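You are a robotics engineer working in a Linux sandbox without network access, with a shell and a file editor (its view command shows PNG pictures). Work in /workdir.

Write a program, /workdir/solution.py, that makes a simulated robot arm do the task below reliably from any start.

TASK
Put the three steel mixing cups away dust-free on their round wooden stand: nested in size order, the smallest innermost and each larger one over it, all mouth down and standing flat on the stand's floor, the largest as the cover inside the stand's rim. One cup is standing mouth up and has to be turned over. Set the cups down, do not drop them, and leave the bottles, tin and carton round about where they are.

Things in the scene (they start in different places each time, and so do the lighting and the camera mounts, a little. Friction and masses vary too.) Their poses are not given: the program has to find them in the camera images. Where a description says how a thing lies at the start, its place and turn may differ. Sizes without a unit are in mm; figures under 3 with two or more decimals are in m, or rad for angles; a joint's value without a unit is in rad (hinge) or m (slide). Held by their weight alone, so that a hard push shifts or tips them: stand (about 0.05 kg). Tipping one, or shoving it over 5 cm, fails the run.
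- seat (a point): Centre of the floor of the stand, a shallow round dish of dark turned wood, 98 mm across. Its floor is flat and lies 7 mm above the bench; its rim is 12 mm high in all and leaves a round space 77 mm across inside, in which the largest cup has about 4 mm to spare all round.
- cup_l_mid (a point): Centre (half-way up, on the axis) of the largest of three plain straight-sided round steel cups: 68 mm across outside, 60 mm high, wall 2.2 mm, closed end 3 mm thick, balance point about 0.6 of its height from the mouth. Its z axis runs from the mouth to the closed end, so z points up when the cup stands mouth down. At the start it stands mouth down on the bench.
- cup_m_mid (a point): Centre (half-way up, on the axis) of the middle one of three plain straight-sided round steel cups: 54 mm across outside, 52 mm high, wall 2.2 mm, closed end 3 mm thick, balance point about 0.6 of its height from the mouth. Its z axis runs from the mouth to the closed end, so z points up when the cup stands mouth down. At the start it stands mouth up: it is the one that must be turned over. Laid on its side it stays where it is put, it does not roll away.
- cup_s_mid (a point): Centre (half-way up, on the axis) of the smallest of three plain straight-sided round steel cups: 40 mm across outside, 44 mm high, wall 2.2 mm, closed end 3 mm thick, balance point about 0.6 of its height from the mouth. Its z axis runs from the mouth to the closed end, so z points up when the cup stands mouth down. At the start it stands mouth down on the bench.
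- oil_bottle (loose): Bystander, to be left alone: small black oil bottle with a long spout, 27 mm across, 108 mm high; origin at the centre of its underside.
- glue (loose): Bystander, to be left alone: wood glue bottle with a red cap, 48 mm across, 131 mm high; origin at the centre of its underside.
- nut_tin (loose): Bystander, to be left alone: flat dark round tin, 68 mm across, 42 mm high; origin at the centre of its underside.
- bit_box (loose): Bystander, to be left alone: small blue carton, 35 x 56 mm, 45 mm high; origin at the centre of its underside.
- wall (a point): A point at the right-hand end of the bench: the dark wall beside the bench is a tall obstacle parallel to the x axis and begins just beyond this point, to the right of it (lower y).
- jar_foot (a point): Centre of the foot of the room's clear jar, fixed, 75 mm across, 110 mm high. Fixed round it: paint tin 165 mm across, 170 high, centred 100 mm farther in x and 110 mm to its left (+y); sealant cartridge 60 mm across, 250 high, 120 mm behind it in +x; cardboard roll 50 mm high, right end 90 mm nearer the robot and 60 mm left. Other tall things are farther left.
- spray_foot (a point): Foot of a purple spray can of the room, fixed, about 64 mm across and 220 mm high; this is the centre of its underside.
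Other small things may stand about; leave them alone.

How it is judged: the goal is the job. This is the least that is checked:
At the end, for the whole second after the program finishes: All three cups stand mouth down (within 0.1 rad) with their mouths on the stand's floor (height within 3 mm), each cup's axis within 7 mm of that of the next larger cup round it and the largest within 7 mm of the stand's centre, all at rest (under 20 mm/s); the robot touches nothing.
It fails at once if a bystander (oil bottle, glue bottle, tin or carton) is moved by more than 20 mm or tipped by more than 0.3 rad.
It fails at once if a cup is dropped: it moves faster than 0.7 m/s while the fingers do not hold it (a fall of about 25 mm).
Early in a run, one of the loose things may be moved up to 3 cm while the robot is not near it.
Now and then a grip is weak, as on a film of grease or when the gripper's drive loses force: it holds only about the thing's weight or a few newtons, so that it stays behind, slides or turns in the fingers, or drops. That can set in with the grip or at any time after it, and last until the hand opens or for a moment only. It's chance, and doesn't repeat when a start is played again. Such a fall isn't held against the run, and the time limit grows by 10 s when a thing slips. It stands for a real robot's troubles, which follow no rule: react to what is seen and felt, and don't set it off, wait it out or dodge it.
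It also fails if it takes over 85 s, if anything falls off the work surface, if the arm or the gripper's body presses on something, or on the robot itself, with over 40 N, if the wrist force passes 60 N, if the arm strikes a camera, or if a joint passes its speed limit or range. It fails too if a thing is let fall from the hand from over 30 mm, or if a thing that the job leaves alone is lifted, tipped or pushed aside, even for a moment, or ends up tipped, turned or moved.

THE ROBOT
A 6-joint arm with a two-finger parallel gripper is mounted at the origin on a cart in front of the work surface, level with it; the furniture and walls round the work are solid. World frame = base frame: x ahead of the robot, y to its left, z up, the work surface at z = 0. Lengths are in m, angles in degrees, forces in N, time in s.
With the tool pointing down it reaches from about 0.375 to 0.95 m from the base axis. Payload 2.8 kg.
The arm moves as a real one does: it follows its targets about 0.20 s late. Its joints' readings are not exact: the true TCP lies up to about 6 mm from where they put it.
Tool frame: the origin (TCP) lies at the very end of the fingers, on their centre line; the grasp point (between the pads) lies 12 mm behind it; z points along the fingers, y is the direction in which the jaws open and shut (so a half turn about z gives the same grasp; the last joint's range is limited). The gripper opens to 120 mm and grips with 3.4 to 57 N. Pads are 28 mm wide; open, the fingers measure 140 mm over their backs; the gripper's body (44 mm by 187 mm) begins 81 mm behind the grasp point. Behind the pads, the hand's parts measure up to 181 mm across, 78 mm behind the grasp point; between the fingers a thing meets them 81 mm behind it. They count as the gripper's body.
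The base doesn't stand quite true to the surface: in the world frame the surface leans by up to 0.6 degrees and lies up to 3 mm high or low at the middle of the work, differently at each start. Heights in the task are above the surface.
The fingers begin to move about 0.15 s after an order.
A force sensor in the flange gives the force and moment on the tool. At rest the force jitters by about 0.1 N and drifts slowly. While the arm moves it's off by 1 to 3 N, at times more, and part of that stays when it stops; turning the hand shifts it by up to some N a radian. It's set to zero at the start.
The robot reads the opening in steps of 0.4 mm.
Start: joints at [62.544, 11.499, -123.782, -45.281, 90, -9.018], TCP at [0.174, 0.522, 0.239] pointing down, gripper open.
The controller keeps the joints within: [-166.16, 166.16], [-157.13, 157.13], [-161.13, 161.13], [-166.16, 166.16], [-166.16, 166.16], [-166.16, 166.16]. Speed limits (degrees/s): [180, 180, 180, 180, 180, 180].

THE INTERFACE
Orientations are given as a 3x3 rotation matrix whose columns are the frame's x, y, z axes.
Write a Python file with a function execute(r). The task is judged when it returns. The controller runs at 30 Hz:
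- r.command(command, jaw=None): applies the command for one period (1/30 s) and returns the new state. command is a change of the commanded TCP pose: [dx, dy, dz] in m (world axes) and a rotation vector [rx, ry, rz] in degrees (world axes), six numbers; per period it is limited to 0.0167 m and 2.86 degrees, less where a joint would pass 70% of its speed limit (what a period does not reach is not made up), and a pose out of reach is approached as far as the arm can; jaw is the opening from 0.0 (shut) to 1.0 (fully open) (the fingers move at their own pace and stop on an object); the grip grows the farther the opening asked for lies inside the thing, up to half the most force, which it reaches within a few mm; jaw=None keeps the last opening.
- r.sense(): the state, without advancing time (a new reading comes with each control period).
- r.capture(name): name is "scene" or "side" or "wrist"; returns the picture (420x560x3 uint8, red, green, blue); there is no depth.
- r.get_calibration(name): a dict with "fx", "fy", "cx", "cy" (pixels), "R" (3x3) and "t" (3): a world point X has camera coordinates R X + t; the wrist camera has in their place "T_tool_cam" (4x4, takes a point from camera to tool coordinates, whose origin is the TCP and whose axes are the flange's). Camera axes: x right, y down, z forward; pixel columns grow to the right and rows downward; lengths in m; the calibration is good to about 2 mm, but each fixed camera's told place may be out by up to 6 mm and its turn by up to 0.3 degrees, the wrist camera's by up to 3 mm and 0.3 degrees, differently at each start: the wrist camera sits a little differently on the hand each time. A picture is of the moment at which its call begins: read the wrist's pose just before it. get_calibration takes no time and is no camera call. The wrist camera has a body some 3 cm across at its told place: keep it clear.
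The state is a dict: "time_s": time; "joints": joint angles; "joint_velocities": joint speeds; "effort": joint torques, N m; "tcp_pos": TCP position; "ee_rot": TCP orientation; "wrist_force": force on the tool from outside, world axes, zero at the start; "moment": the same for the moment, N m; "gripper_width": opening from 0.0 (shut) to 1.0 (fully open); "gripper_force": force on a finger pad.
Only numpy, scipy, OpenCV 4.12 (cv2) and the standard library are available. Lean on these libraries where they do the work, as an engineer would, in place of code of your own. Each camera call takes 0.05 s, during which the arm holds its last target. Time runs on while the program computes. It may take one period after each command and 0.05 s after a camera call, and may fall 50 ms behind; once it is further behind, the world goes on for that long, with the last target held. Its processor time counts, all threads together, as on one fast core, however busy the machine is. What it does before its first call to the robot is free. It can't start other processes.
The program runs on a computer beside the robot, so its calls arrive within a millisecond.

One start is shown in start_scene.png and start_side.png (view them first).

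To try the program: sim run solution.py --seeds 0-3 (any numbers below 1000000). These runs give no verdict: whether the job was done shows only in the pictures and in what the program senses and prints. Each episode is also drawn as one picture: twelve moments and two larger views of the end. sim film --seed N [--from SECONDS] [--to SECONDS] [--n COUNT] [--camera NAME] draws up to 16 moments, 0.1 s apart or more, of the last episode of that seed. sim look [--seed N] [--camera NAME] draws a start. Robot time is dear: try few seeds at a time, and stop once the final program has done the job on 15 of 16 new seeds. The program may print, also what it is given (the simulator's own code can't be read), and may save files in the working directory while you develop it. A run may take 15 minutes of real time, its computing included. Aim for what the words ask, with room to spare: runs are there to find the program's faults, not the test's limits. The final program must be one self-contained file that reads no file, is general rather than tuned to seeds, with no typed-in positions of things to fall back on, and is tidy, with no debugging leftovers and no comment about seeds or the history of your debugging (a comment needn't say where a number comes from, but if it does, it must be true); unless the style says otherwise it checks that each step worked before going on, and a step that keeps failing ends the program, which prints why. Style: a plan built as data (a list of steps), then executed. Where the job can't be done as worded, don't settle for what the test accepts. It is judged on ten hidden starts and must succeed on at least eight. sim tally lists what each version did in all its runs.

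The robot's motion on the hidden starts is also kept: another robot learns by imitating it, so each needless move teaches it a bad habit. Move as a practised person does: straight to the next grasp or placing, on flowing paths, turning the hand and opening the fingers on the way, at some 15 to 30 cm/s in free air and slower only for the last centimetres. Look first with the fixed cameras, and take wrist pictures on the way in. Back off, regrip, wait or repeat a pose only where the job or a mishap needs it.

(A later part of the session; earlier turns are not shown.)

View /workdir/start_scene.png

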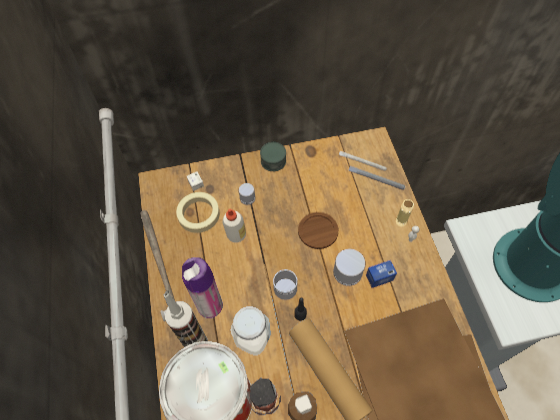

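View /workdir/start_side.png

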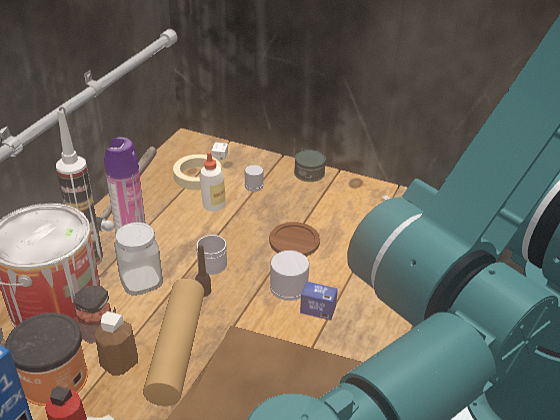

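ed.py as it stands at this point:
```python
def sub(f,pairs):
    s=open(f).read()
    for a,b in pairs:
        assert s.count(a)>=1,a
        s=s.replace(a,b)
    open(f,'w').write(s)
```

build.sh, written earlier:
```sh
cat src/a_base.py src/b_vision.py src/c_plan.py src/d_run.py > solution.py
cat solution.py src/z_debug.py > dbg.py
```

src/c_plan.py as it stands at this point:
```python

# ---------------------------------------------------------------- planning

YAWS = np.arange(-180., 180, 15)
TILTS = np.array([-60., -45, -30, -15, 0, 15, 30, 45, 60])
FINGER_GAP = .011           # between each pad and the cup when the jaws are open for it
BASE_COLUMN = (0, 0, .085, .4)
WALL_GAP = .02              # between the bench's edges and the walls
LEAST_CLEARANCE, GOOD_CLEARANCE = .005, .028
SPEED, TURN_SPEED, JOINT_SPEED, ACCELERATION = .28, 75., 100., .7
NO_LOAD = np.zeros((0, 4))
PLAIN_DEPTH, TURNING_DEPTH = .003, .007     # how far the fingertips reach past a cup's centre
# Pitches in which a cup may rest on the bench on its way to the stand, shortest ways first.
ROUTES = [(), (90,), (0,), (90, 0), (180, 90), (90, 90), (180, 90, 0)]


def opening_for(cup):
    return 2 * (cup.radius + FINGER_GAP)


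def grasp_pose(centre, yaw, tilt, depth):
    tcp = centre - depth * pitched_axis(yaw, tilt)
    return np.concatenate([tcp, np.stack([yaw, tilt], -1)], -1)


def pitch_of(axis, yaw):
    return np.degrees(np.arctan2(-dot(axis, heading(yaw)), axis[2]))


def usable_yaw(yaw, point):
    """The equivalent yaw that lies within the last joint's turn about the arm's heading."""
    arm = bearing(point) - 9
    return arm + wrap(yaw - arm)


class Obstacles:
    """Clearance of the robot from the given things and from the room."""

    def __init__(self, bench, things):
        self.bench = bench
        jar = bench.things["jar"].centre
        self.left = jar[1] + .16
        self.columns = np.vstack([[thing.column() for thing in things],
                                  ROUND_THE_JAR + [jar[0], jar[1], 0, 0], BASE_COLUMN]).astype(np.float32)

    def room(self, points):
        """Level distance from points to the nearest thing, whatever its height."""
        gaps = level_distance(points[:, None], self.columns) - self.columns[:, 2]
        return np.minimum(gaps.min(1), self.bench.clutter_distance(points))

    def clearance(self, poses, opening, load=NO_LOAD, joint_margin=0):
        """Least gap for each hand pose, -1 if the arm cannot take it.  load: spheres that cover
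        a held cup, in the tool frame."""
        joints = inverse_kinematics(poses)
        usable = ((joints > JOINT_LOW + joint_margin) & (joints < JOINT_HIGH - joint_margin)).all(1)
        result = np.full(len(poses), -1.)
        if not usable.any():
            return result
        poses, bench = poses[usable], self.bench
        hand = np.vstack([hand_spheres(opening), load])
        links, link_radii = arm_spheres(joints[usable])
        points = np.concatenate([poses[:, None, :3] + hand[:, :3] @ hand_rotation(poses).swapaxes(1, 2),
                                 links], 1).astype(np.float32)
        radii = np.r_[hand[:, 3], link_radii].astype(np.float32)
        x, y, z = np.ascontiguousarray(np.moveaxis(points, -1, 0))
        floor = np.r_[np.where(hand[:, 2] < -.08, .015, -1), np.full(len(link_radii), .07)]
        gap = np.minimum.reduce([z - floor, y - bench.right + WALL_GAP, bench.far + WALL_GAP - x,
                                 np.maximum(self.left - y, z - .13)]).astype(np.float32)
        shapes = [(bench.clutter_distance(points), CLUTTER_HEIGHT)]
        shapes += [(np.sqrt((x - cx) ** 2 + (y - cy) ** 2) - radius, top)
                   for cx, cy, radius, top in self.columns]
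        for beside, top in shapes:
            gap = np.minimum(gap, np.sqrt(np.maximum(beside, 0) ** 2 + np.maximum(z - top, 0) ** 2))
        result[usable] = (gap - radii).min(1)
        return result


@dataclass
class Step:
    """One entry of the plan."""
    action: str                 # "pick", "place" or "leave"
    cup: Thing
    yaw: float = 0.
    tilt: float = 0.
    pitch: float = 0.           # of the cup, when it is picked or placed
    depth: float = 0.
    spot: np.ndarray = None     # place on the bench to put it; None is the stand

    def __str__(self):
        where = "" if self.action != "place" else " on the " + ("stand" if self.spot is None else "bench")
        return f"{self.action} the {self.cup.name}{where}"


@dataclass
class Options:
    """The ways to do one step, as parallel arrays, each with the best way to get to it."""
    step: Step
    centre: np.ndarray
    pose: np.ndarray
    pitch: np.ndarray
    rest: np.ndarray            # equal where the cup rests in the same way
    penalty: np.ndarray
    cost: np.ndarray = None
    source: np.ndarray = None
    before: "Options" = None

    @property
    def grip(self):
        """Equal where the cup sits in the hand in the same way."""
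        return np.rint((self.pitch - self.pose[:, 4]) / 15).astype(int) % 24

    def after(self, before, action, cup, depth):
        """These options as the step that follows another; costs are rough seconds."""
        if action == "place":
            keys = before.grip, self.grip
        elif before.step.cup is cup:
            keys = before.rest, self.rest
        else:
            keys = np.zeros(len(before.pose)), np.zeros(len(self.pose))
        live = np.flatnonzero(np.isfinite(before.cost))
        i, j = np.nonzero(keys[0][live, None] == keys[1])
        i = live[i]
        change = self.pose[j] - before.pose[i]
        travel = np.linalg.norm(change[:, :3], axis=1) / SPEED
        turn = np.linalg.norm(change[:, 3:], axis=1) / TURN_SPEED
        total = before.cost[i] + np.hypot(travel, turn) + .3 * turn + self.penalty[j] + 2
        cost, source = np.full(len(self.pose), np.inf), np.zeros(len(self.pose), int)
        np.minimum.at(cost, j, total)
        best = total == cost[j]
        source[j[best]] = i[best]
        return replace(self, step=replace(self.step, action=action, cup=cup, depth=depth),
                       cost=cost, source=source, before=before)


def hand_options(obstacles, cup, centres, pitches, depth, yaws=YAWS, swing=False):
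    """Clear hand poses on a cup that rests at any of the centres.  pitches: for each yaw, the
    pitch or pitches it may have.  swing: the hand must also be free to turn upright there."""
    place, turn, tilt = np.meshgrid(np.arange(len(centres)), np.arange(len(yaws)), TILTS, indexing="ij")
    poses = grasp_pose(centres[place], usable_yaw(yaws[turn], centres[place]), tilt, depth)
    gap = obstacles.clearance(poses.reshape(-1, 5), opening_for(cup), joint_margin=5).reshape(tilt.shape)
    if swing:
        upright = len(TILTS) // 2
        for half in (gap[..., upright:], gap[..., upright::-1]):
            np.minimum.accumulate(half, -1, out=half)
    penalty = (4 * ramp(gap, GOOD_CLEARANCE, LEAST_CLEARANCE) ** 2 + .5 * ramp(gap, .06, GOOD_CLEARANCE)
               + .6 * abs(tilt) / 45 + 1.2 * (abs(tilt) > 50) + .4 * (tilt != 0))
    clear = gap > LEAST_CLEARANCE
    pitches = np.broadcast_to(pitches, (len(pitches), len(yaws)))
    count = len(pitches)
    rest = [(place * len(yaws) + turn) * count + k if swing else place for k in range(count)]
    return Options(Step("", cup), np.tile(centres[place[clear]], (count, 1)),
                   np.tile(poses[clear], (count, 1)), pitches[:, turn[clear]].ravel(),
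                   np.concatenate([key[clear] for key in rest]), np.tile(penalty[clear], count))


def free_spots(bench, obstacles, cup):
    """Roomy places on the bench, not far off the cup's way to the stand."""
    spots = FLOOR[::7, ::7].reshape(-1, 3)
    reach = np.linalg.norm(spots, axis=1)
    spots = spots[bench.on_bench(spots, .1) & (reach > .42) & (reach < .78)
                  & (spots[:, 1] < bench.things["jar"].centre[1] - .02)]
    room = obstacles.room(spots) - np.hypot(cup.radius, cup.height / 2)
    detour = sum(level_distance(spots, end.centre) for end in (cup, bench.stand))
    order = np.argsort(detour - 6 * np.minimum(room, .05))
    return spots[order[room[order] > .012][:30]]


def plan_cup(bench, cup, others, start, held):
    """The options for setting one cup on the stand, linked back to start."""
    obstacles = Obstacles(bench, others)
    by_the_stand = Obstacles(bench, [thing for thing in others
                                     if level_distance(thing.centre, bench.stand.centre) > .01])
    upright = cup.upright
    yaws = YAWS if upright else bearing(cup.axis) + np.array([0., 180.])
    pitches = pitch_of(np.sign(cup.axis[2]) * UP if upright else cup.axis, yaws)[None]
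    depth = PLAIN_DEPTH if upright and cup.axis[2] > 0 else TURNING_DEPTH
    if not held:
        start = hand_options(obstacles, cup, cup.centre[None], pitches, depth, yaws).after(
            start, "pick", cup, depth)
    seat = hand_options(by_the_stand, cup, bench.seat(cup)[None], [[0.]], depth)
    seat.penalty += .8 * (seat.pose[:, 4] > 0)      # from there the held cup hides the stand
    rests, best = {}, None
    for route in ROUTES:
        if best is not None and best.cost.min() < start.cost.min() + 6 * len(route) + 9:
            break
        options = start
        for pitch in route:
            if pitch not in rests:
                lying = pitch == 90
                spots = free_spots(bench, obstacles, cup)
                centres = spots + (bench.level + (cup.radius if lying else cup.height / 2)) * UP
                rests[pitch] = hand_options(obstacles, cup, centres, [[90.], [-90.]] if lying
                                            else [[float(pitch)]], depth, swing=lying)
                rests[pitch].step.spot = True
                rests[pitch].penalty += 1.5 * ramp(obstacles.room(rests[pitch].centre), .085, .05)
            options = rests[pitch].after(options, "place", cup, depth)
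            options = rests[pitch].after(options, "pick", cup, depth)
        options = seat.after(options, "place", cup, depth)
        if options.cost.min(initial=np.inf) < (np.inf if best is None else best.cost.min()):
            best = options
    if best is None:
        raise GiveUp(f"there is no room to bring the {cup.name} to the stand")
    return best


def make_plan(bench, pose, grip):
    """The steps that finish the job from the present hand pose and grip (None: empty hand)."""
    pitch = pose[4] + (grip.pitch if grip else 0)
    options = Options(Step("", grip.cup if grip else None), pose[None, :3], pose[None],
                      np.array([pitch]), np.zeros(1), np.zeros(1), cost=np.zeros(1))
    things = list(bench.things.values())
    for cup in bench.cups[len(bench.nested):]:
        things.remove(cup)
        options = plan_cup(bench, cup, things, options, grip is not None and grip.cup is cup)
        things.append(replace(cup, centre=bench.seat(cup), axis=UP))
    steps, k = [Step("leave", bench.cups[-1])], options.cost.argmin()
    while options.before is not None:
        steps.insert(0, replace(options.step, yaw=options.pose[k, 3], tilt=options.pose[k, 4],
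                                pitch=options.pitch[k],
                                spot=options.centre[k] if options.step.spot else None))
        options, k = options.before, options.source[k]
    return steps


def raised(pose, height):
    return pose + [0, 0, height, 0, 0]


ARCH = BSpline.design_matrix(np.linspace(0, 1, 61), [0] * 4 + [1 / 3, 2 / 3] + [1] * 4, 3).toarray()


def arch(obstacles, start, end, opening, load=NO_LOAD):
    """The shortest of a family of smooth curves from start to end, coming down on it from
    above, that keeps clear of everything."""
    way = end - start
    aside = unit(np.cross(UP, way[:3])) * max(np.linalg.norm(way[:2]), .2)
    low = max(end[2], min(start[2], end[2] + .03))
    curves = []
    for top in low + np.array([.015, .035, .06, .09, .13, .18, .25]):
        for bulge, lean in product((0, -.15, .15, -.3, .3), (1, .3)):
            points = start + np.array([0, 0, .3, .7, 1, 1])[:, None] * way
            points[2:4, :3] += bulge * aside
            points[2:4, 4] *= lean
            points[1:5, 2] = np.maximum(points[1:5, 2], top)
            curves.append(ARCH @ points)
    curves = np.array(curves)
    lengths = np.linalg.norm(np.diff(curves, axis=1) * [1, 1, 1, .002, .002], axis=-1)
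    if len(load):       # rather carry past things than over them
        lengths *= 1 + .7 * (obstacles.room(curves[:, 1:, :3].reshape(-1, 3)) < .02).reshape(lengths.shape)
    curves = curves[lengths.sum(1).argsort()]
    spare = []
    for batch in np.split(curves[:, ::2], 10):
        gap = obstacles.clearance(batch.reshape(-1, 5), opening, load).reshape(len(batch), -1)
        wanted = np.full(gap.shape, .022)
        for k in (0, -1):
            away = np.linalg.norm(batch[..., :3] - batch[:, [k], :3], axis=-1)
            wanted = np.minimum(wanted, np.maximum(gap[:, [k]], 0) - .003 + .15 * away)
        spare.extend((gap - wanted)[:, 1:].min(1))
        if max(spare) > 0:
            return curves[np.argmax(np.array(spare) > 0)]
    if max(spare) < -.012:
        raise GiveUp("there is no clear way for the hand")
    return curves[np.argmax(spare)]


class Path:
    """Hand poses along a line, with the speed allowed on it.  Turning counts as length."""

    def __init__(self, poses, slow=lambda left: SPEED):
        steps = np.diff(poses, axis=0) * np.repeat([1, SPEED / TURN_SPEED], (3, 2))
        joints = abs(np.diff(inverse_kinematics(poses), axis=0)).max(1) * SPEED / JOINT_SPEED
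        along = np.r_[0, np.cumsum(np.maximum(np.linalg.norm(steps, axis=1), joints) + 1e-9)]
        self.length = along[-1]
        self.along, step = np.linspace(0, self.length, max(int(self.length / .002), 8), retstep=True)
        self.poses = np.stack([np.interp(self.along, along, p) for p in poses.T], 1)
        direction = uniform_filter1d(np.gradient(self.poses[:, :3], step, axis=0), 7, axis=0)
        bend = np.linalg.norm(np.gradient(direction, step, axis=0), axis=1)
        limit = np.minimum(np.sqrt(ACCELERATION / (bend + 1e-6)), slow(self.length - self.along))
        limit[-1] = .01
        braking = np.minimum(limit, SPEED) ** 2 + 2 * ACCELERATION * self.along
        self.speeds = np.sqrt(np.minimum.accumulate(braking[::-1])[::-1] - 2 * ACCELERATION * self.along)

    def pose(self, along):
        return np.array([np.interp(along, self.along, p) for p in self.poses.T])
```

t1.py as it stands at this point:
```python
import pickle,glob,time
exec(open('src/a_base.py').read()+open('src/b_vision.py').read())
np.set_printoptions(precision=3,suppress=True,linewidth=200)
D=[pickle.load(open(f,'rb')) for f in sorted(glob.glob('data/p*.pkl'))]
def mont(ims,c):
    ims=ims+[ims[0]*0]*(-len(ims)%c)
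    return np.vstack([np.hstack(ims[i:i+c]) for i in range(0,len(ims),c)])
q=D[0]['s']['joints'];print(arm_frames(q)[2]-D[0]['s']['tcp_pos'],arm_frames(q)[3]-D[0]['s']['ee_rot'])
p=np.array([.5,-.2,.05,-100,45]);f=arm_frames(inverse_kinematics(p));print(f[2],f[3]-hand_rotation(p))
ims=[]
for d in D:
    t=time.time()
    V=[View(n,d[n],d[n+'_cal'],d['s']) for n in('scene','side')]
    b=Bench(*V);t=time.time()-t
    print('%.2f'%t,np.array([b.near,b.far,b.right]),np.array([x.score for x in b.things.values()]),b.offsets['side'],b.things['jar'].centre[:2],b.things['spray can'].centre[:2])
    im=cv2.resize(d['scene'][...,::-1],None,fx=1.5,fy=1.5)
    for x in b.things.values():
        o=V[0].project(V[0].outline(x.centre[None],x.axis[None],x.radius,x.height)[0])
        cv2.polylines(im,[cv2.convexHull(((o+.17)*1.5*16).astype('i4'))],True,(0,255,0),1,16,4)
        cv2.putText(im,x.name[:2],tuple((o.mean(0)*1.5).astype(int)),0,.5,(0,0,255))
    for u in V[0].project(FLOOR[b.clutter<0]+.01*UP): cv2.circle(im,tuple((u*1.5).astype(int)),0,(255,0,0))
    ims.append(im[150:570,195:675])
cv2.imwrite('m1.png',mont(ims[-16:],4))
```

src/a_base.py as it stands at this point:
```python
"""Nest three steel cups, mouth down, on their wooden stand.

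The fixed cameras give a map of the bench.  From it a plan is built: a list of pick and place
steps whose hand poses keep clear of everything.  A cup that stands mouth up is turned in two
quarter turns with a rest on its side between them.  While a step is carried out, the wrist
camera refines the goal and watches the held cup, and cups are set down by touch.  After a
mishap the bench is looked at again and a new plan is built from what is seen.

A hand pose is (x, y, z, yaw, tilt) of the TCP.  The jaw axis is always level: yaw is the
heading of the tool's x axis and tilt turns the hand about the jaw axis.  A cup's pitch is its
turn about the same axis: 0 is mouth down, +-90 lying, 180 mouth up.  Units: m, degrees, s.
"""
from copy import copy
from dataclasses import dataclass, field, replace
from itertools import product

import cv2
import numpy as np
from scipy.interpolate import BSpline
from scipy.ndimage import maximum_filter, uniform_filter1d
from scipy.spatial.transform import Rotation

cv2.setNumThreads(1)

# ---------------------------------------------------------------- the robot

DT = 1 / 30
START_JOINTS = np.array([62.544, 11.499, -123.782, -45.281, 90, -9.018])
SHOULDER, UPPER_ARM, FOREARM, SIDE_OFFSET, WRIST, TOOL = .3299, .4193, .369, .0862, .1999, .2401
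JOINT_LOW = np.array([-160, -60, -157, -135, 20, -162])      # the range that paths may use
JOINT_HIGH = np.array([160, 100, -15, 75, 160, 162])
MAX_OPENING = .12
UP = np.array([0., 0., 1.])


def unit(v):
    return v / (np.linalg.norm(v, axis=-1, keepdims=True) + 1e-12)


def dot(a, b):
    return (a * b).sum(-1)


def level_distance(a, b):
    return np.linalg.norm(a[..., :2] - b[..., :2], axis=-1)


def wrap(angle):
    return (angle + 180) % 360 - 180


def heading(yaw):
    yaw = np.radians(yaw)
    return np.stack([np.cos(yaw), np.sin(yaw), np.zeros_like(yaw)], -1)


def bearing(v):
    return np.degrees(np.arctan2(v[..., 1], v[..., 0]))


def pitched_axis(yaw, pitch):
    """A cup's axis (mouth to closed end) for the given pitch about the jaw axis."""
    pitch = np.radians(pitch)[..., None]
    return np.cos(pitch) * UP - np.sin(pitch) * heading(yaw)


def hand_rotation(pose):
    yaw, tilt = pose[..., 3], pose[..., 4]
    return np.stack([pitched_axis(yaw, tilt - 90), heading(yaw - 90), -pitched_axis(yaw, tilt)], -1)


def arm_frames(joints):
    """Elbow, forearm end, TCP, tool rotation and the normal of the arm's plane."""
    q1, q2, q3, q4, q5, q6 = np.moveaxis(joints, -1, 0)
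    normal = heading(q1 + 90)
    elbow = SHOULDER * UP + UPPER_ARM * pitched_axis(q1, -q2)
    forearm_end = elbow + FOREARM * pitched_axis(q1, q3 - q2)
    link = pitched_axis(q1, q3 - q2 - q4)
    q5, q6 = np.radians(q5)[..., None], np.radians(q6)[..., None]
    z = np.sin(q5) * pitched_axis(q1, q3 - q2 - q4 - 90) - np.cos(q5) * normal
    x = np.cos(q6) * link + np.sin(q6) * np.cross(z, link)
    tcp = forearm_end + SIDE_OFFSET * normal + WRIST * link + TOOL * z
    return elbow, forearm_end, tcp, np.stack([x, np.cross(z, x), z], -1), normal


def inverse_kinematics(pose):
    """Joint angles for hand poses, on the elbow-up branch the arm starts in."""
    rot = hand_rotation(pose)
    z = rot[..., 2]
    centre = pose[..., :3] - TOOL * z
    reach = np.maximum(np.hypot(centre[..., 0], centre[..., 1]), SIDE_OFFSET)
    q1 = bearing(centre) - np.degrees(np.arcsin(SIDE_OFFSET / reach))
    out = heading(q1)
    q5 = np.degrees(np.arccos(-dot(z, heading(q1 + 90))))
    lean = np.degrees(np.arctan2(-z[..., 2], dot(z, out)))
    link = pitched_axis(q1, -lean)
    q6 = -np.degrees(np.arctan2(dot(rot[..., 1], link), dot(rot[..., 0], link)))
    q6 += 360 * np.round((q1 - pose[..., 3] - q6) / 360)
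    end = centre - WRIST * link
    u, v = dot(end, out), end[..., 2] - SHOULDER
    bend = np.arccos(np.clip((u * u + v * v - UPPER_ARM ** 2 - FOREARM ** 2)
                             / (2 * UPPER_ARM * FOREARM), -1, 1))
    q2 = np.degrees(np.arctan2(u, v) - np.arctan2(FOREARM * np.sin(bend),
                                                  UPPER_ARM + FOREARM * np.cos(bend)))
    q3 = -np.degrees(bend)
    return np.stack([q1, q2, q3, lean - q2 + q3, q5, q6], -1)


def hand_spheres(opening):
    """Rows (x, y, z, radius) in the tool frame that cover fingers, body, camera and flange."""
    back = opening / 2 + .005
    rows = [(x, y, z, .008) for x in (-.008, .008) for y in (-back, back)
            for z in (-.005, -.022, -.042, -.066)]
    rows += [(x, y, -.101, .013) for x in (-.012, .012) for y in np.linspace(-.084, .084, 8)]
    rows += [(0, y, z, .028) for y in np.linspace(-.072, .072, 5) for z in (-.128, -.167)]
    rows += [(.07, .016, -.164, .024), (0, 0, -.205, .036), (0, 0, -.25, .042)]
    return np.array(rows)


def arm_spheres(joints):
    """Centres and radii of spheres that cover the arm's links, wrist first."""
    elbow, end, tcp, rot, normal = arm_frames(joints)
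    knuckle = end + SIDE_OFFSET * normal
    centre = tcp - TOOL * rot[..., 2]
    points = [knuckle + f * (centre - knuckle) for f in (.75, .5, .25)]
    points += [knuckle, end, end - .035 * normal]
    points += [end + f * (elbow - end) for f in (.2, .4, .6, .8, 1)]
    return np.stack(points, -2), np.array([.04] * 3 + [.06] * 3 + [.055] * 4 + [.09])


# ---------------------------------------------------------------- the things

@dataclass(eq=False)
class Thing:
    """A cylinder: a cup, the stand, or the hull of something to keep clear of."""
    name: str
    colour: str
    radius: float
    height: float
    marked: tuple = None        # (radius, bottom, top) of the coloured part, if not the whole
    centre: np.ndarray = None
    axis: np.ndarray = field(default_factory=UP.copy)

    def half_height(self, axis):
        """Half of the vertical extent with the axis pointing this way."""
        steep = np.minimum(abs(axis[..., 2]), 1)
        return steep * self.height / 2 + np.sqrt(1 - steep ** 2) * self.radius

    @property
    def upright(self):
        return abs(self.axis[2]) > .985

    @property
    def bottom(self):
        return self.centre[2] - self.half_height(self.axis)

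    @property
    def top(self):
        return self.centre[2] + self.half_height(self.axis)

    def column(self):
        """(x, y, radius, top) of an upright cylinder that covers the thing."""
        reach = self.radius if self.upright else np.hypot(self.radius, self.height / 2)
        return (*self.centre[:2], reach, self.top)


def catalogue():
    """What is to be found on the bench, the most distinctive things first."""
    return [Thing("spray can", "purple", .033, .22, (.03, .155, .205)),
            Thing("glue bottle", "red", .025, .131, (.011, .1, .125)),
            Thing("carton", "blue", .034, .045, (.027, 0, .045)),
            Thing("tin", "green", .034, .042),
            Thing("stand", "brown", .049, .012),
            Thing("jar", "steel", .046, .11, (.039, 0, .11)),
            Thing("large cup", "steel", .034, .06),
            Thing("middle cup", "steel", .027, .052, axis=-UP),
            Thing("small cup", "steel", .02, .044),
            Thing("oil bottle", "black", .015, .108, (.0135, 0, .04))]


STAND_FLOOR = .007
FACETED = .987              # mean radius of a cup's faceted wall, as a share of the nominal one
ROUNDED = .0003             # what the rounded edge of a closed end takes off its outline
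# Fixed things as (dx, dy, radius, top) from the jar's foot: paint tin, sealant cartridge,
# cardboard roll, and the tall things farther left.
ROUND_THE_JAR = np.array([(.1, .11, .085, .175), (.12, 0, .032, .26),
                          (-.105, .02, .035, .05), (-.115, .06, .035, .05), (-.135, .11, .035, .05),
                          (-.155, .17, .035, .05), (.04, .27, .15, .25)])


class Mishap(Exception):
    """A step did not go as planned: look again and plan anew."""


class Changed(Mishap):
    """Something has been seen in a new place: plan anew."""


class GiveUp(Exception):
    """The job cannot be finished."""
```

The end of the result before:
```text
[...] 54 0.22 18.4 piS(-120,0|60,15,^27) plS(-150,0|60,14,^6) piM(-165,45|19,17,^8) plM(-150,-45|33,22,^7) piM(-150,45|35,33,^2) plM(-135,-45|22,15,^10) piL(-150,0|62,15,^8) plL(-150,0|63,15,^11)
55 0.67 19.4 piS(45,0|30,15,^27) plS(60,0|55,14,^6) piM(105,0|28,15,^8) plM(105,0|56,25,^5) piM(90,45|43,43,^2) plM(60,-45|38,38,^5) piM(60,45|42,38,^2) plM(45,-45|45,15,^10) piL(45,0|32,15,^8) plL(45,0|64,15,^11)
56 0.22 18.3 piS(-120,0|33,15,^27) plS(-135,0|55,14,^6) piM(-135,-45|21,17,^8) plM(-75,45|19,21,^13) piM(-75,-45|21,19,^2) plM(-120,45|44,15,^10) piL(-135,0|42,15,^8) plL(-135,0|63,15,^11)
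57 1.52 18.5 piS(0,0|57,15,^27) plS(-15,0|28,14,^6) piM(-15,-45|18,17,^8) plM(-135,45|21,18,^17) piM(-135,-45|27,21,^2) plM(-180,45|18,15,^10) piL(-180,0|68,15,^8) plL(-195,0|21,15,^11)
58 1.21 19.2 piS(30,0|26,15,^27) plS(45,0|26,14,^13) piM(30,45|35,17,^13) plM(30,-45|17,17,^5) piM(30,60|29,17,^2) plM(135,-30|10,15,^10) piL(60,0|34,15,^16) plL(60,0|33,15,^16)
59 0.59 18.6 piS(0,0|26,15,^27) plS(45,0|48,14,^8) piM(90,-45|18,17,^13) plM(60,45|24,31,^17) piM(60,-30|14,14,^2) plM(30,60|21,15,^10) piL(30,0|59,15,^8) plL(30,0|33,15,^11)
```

```bash
cd /workdir; python3 - <<'E'
from ed import sub
sub('src/c_plan.py',[
(", joint_margin=0):",")  :".replace("  ","")),(", joint_margin=5)",")"),
("""Least gap for each hand pose, -1 if the arm cannot take it.  load: spheres that cover
        a held cup, in the tool frame.""","""Least gap for each hand pose; a joint's room to its limit counts as a gap too.
        load: spheres that cover a held cup, in the tool frame."""),
("""        usable = ((joints > JOINT_LOW + joint_margin) & (joints < JOINT_HIGH - joint_margin)).all(1)
        result = np.full(len(poses), -1.)
""","""        result = .003 * np.minimum(joints - JOINT_LOW, JOINT_HIGH - joints).min(1)
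        usable = result > 0
"""),
("result[usable] = (gap - radii).min(1)","result[usable] = np.minimum(result[usable], (gap - radii).min(1))"),
("4 * ramp(gap, GOOD_CLEARANCE, LEAST_CLEARANCE) ** 2","6 * ramp(gap, GOOD_CLEARANCE, LEAST_CLEARANCE) ** 2.5"),
])
sub('src/a_base.py',[("-157, -135, 20, -162","-159, -140, 15, -164"),("-15, 75, 160, 162","-15, 80, 165, 164")])
E
sh build.sh; python3 t3.py 60 0 | grep -E "FAIL|room|^[0-9] "; rm logs/*; sim run dbg.py --seeds 0-3
```

```text
0 0.31 19.0 piS(-90,0|59,15,^27) plS(-105,0|42,14,^6) piM(-120,45|10,16,^8) plM(-135,-45|36,11,^7) piM(-135,45|39,36,^2) plM(-135,-45|30,15,^10) piL(-165,0|29,15,^8) plL(-150,0|39,15,^11)
1 0.21 21.1 piS(90,0|30,15,^27) plS(90,0|26,14,^10) piM(45,45|25,17,^8) plM(-135,-45|42,22,^5) piM(-135,45|26,26,^2) plM(-120,-45|25,15,^10) piL(-135,0|65,15,^8) plL(-150,0|29,15,^11)
2 0.22 18.3 piS(15,0|35,15,^27) plS(-15,0|29,14,^6) piM(30,-45|13,16,^8) plM(90,45|26,13,^17) piM(90,-45|25,25,^2) plM(45,45|35,15,^10) piL(90,0|57,15,^8) plL(105,0|42,15,^11)
3 0.74 17.6 piS(15,0|22,15,^27) plS(30,0|59,14,^6) piM(45,45|19,17,^8) plM(-105,-45|27,19,^7) piM(-105,30|27,27,^2) plM(-135,-60|9,9,^10) piL(-135,0|35,9,^8) plL(-135,0|65,15,^11)
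4 0.26 18.7 piS(-30,0|24,15,^27) plS(-45,0|35,14,^10) piM(-105,45|33,17,^8) plM(-105,-45|21,33,^5) piM(-105,45|46,21,^2) plM(-75,-45|27,15,^10) piL(-105,0|63,15,^8) plL(-120,0|39,15,^11)
5 0.21 18.6 piS(0,0|26,15,^27) plS(-15,0|38,14,^10) piM(-120,45|28,17,^8) plM(-150,-45|20,23,^5) piM(-150,45|22,20,^2) plM(-105,-45|20,15,^12) piL(-45,0|60,14,^8) plL(-30,0|26,15,^11)
6 0.27 17.3 piS(-105,0|28,15,^27) plS(-120,0|64,14,^6) piM(-120,45|30,17,^8) plM(-120,-45|35,31,^5) piM(-120,45|36,35,^2) plM(-135,-45|38,15,^10) piL(-135,-15|16,16,^9) plL(-135,-15|87,15,^11)
7 0.22 18.3 piS(75,0|24,15,^27) plS(90,0|53,14,^6) piM(105,-30|24,17,^8) plM(45,60|17,17,^10) piM(45,-45|22,17,^2) plM(45,45|51,15,^10) piL(45,0|42,15,^8) plL(45,0|71,15,^11)
8 0.28 16.5 piS(75,0|39,15,^27) plS(60,0|45,14,^6) piM(60,-45|30,17,^8) plM(45,45|55,44,^5) piM(45,-45|33,33,^2) plM(60,45|44,15,^10) piL(75,0|27,15,^8) plL(60,0|48,15,^11)
9 0.27 18.6 piS(15,0|41,15,^27) plS(-45,0|24,8,^10) piM(30,45|22,17,^8) plM(-90,-45|25,22,^10) piM(-90,45|26,25,^2) plM(-45,-45|28,15,^10) piL(-60,0|55,15,^8) plL(-45,0|33,15,^11)
19 0.49 15.3 piS(30,0|24,15,^27) plS(30,0|46,14,^6) piM(45,45|20,17,^8) plM(60,-45|14,20,^29) piM(60,45|21,11,^2) FAIL piL(-165,0|46,13,^8) plL(-165,0|56,19,^10)
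42 0.69 17.0 piS(120,0|22,15,^27) plS(75,0|16,14,^13) piM(45,45|26,17,^13) plM(60,-45|14,26,^13) piM(60,60|14,14,^2) FAIL piL(-90,0|34,15,^8) plL(-105,0|21,18,^10)
seed 0: ran (15.71 s, 0.47 s of it while the program computed)
  peaks (forces smoothed over 0.04 s; joint_speed as a share of its limit): {'wrist_N': 1.6, 'joint_speed': 0.21}
  printed:
    0.05 plan piS(-90,0) plS(-105,0) piM(-120,45) plM(-135,-45) piM(-135,45) plM(-135,-45) piL(-165,0) plL(-150,0) leL(0,0)
    4.08 moved ['stand']
    4.89 pick the small cup: the cup is not where it was expected
    14.36 Stopped: the small cup cannot be found
    log 7450
seed 1: ran (35.57 s, 0.68 s of it while the program computed)
  peaks (forces smoothed over 0.04 s; joint_speed as a share of its limit): {'wrist_N': 22.84, 'joint_speed': 0.47}
  printed:
    0.05 plan piS(89,0) plS(89,0) piM(45,45) plM(-135,-45) piM(-135,45) plM(-120,-45) piL(-135,0) plL(-150,0) leL(0,0)
    4.03 moved ['large cup']
    5.72 plan plS(90,0) piM(44,45) plM(-150,-45) piM(-150,45) plM(-120,-45) piL(-150,0) plL(-150,0) leL(0,0)
    5.92 place the small cup on the stand: the grip has gone weak
    7.23 plan piS(90,0) plS(90,0) piM(44,45) plM(-150,-45) piM(-150,45) plM(-120,-45) piL(-150,0) plL(-150,0) leL(0,0)
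    11.73 high -0.0022371320183958675 [ 0.0002 -0.0002 -0.0022  0.0119 -0.0847]
    20.13 high 0.00557965777908058 [ 0.0001  0.0011  0.0056 -0.0437 -0.1791]
    26.50 high 0.00327482436650817 [ 0.0009  0.0005  0.0033 -0.0497 -0.2967]
    33.18 high 0.0006776968592258348 [ 0.0011  0.0006  0.0007  0.0089 -0.2535]
    34.22 final [True, True] [0.0006 0.0006 0.0316]
    log 3154
seed 2: ran (27.72 s, 1.33 s of it while the program computed)
  peaks (forces smoothed over 0.04 s; joint_speed as a share of its limit): {'wrist_N': 7.6, 'joint_speed': 0.39}
  printed:
    0.05 plan piS(0,0) plS(-15,0) piM(-120,45) plM(-150,-45) piM(-150,45) plM(-105,-45) piL(-45,0) plL(-30,0) leL(0,0)
    2.92 moved ['middle cup']
    4.72 plan plS(-15,0) piM(-120,45) plM(-150,-45) piM(-150,45) plM(-105,-45) piL(-44,0) plL(-30,0) leL(0,0)
    8.01 place the small cup on the stand: the grip has gone weak
    10.21 plan piM(-120,45) plM(-150,-45) piM(-150,45) plM(-105,-45) piL(-44,0) plL(-29,0) leL(0,0)
    14.04 place the middle cup on the bench: the grip has gone weak
    26.29 Stopped: the middle cup cannot be found
    log 1598
seed 3: ran (18.29 s, 0.62 s of it while the program computed)
  peaks (forces smoothed over 0.04 s; joint_speed as a share of its limit): {'wrist_N': 10.39, 'joint_speed': 0.36}
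  printed:
    0.05 plan piS(14,0) plS(-15,0) piM(29,-45) plM(90,45) piM(90,-45) plM(45,45) piL(90,0) plL(105,0) leL(0,0)
    7.29 high -0.002924690911343463 [ 0.0004 -0.     -0.0029  0.0117  0.0937]
    8.81 pick the middle cup: the cup is the other way round
    9.09 plan piM(-45,0) plM(-44,0) piL(-44,0) plL(-44,0) leL(0,0)
    9.86 moved ['large cup']
    9.91 pick the middle cup: the cup is the other way round
    10.16 plan piM(15,-45) plM(90,45) piM(90,-45) plM(45,45) piL(74,0) plL(105,0) leL(0,0)
    11.53 pick the middle cup: the cup is the other way round
    11.72 plan piM(-45,0) plM(-44,0) piL(-44,0) plL(-44,0) leL(0,0)
    12.53 pick the middle cup: the cup is the other way round
    12.78 plan piM(15,-45) plM(90,45) piM(90,-45) plM(45,45) piL(74,0) plL(105,0) leL(0,0)
    14.13 pick the middle cup: the cup is the other way round
    14.32 plan piM(-45,0) plM(-44,0) piL(-44,0) plL(-44,0) leL(0,0)
    15.13 pick the middle cup: the cup is the other way round
    15.42 plan piM(15,-45) plM(90,45) piM(90,-45) plM(45,45) piL(74,0) plL(105,0) leL(0,0)
    16.81 pick the middle cup: the cup is the other way round
    16.99 Stopped: 'pick the middle cup' keeps failing: the cup is the other way round
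    log 4114
seed 0 drawn, picture: /workdir/pics/film_23_0.png
seed 1 drawn, picture: /workdir/pics/film_23_1.png
seed 2 drawn, picture: /workdir/pics/film_23_2.png
seed 3 drawn, picture: /workdir/pics/film_23_3.png
4 run
```

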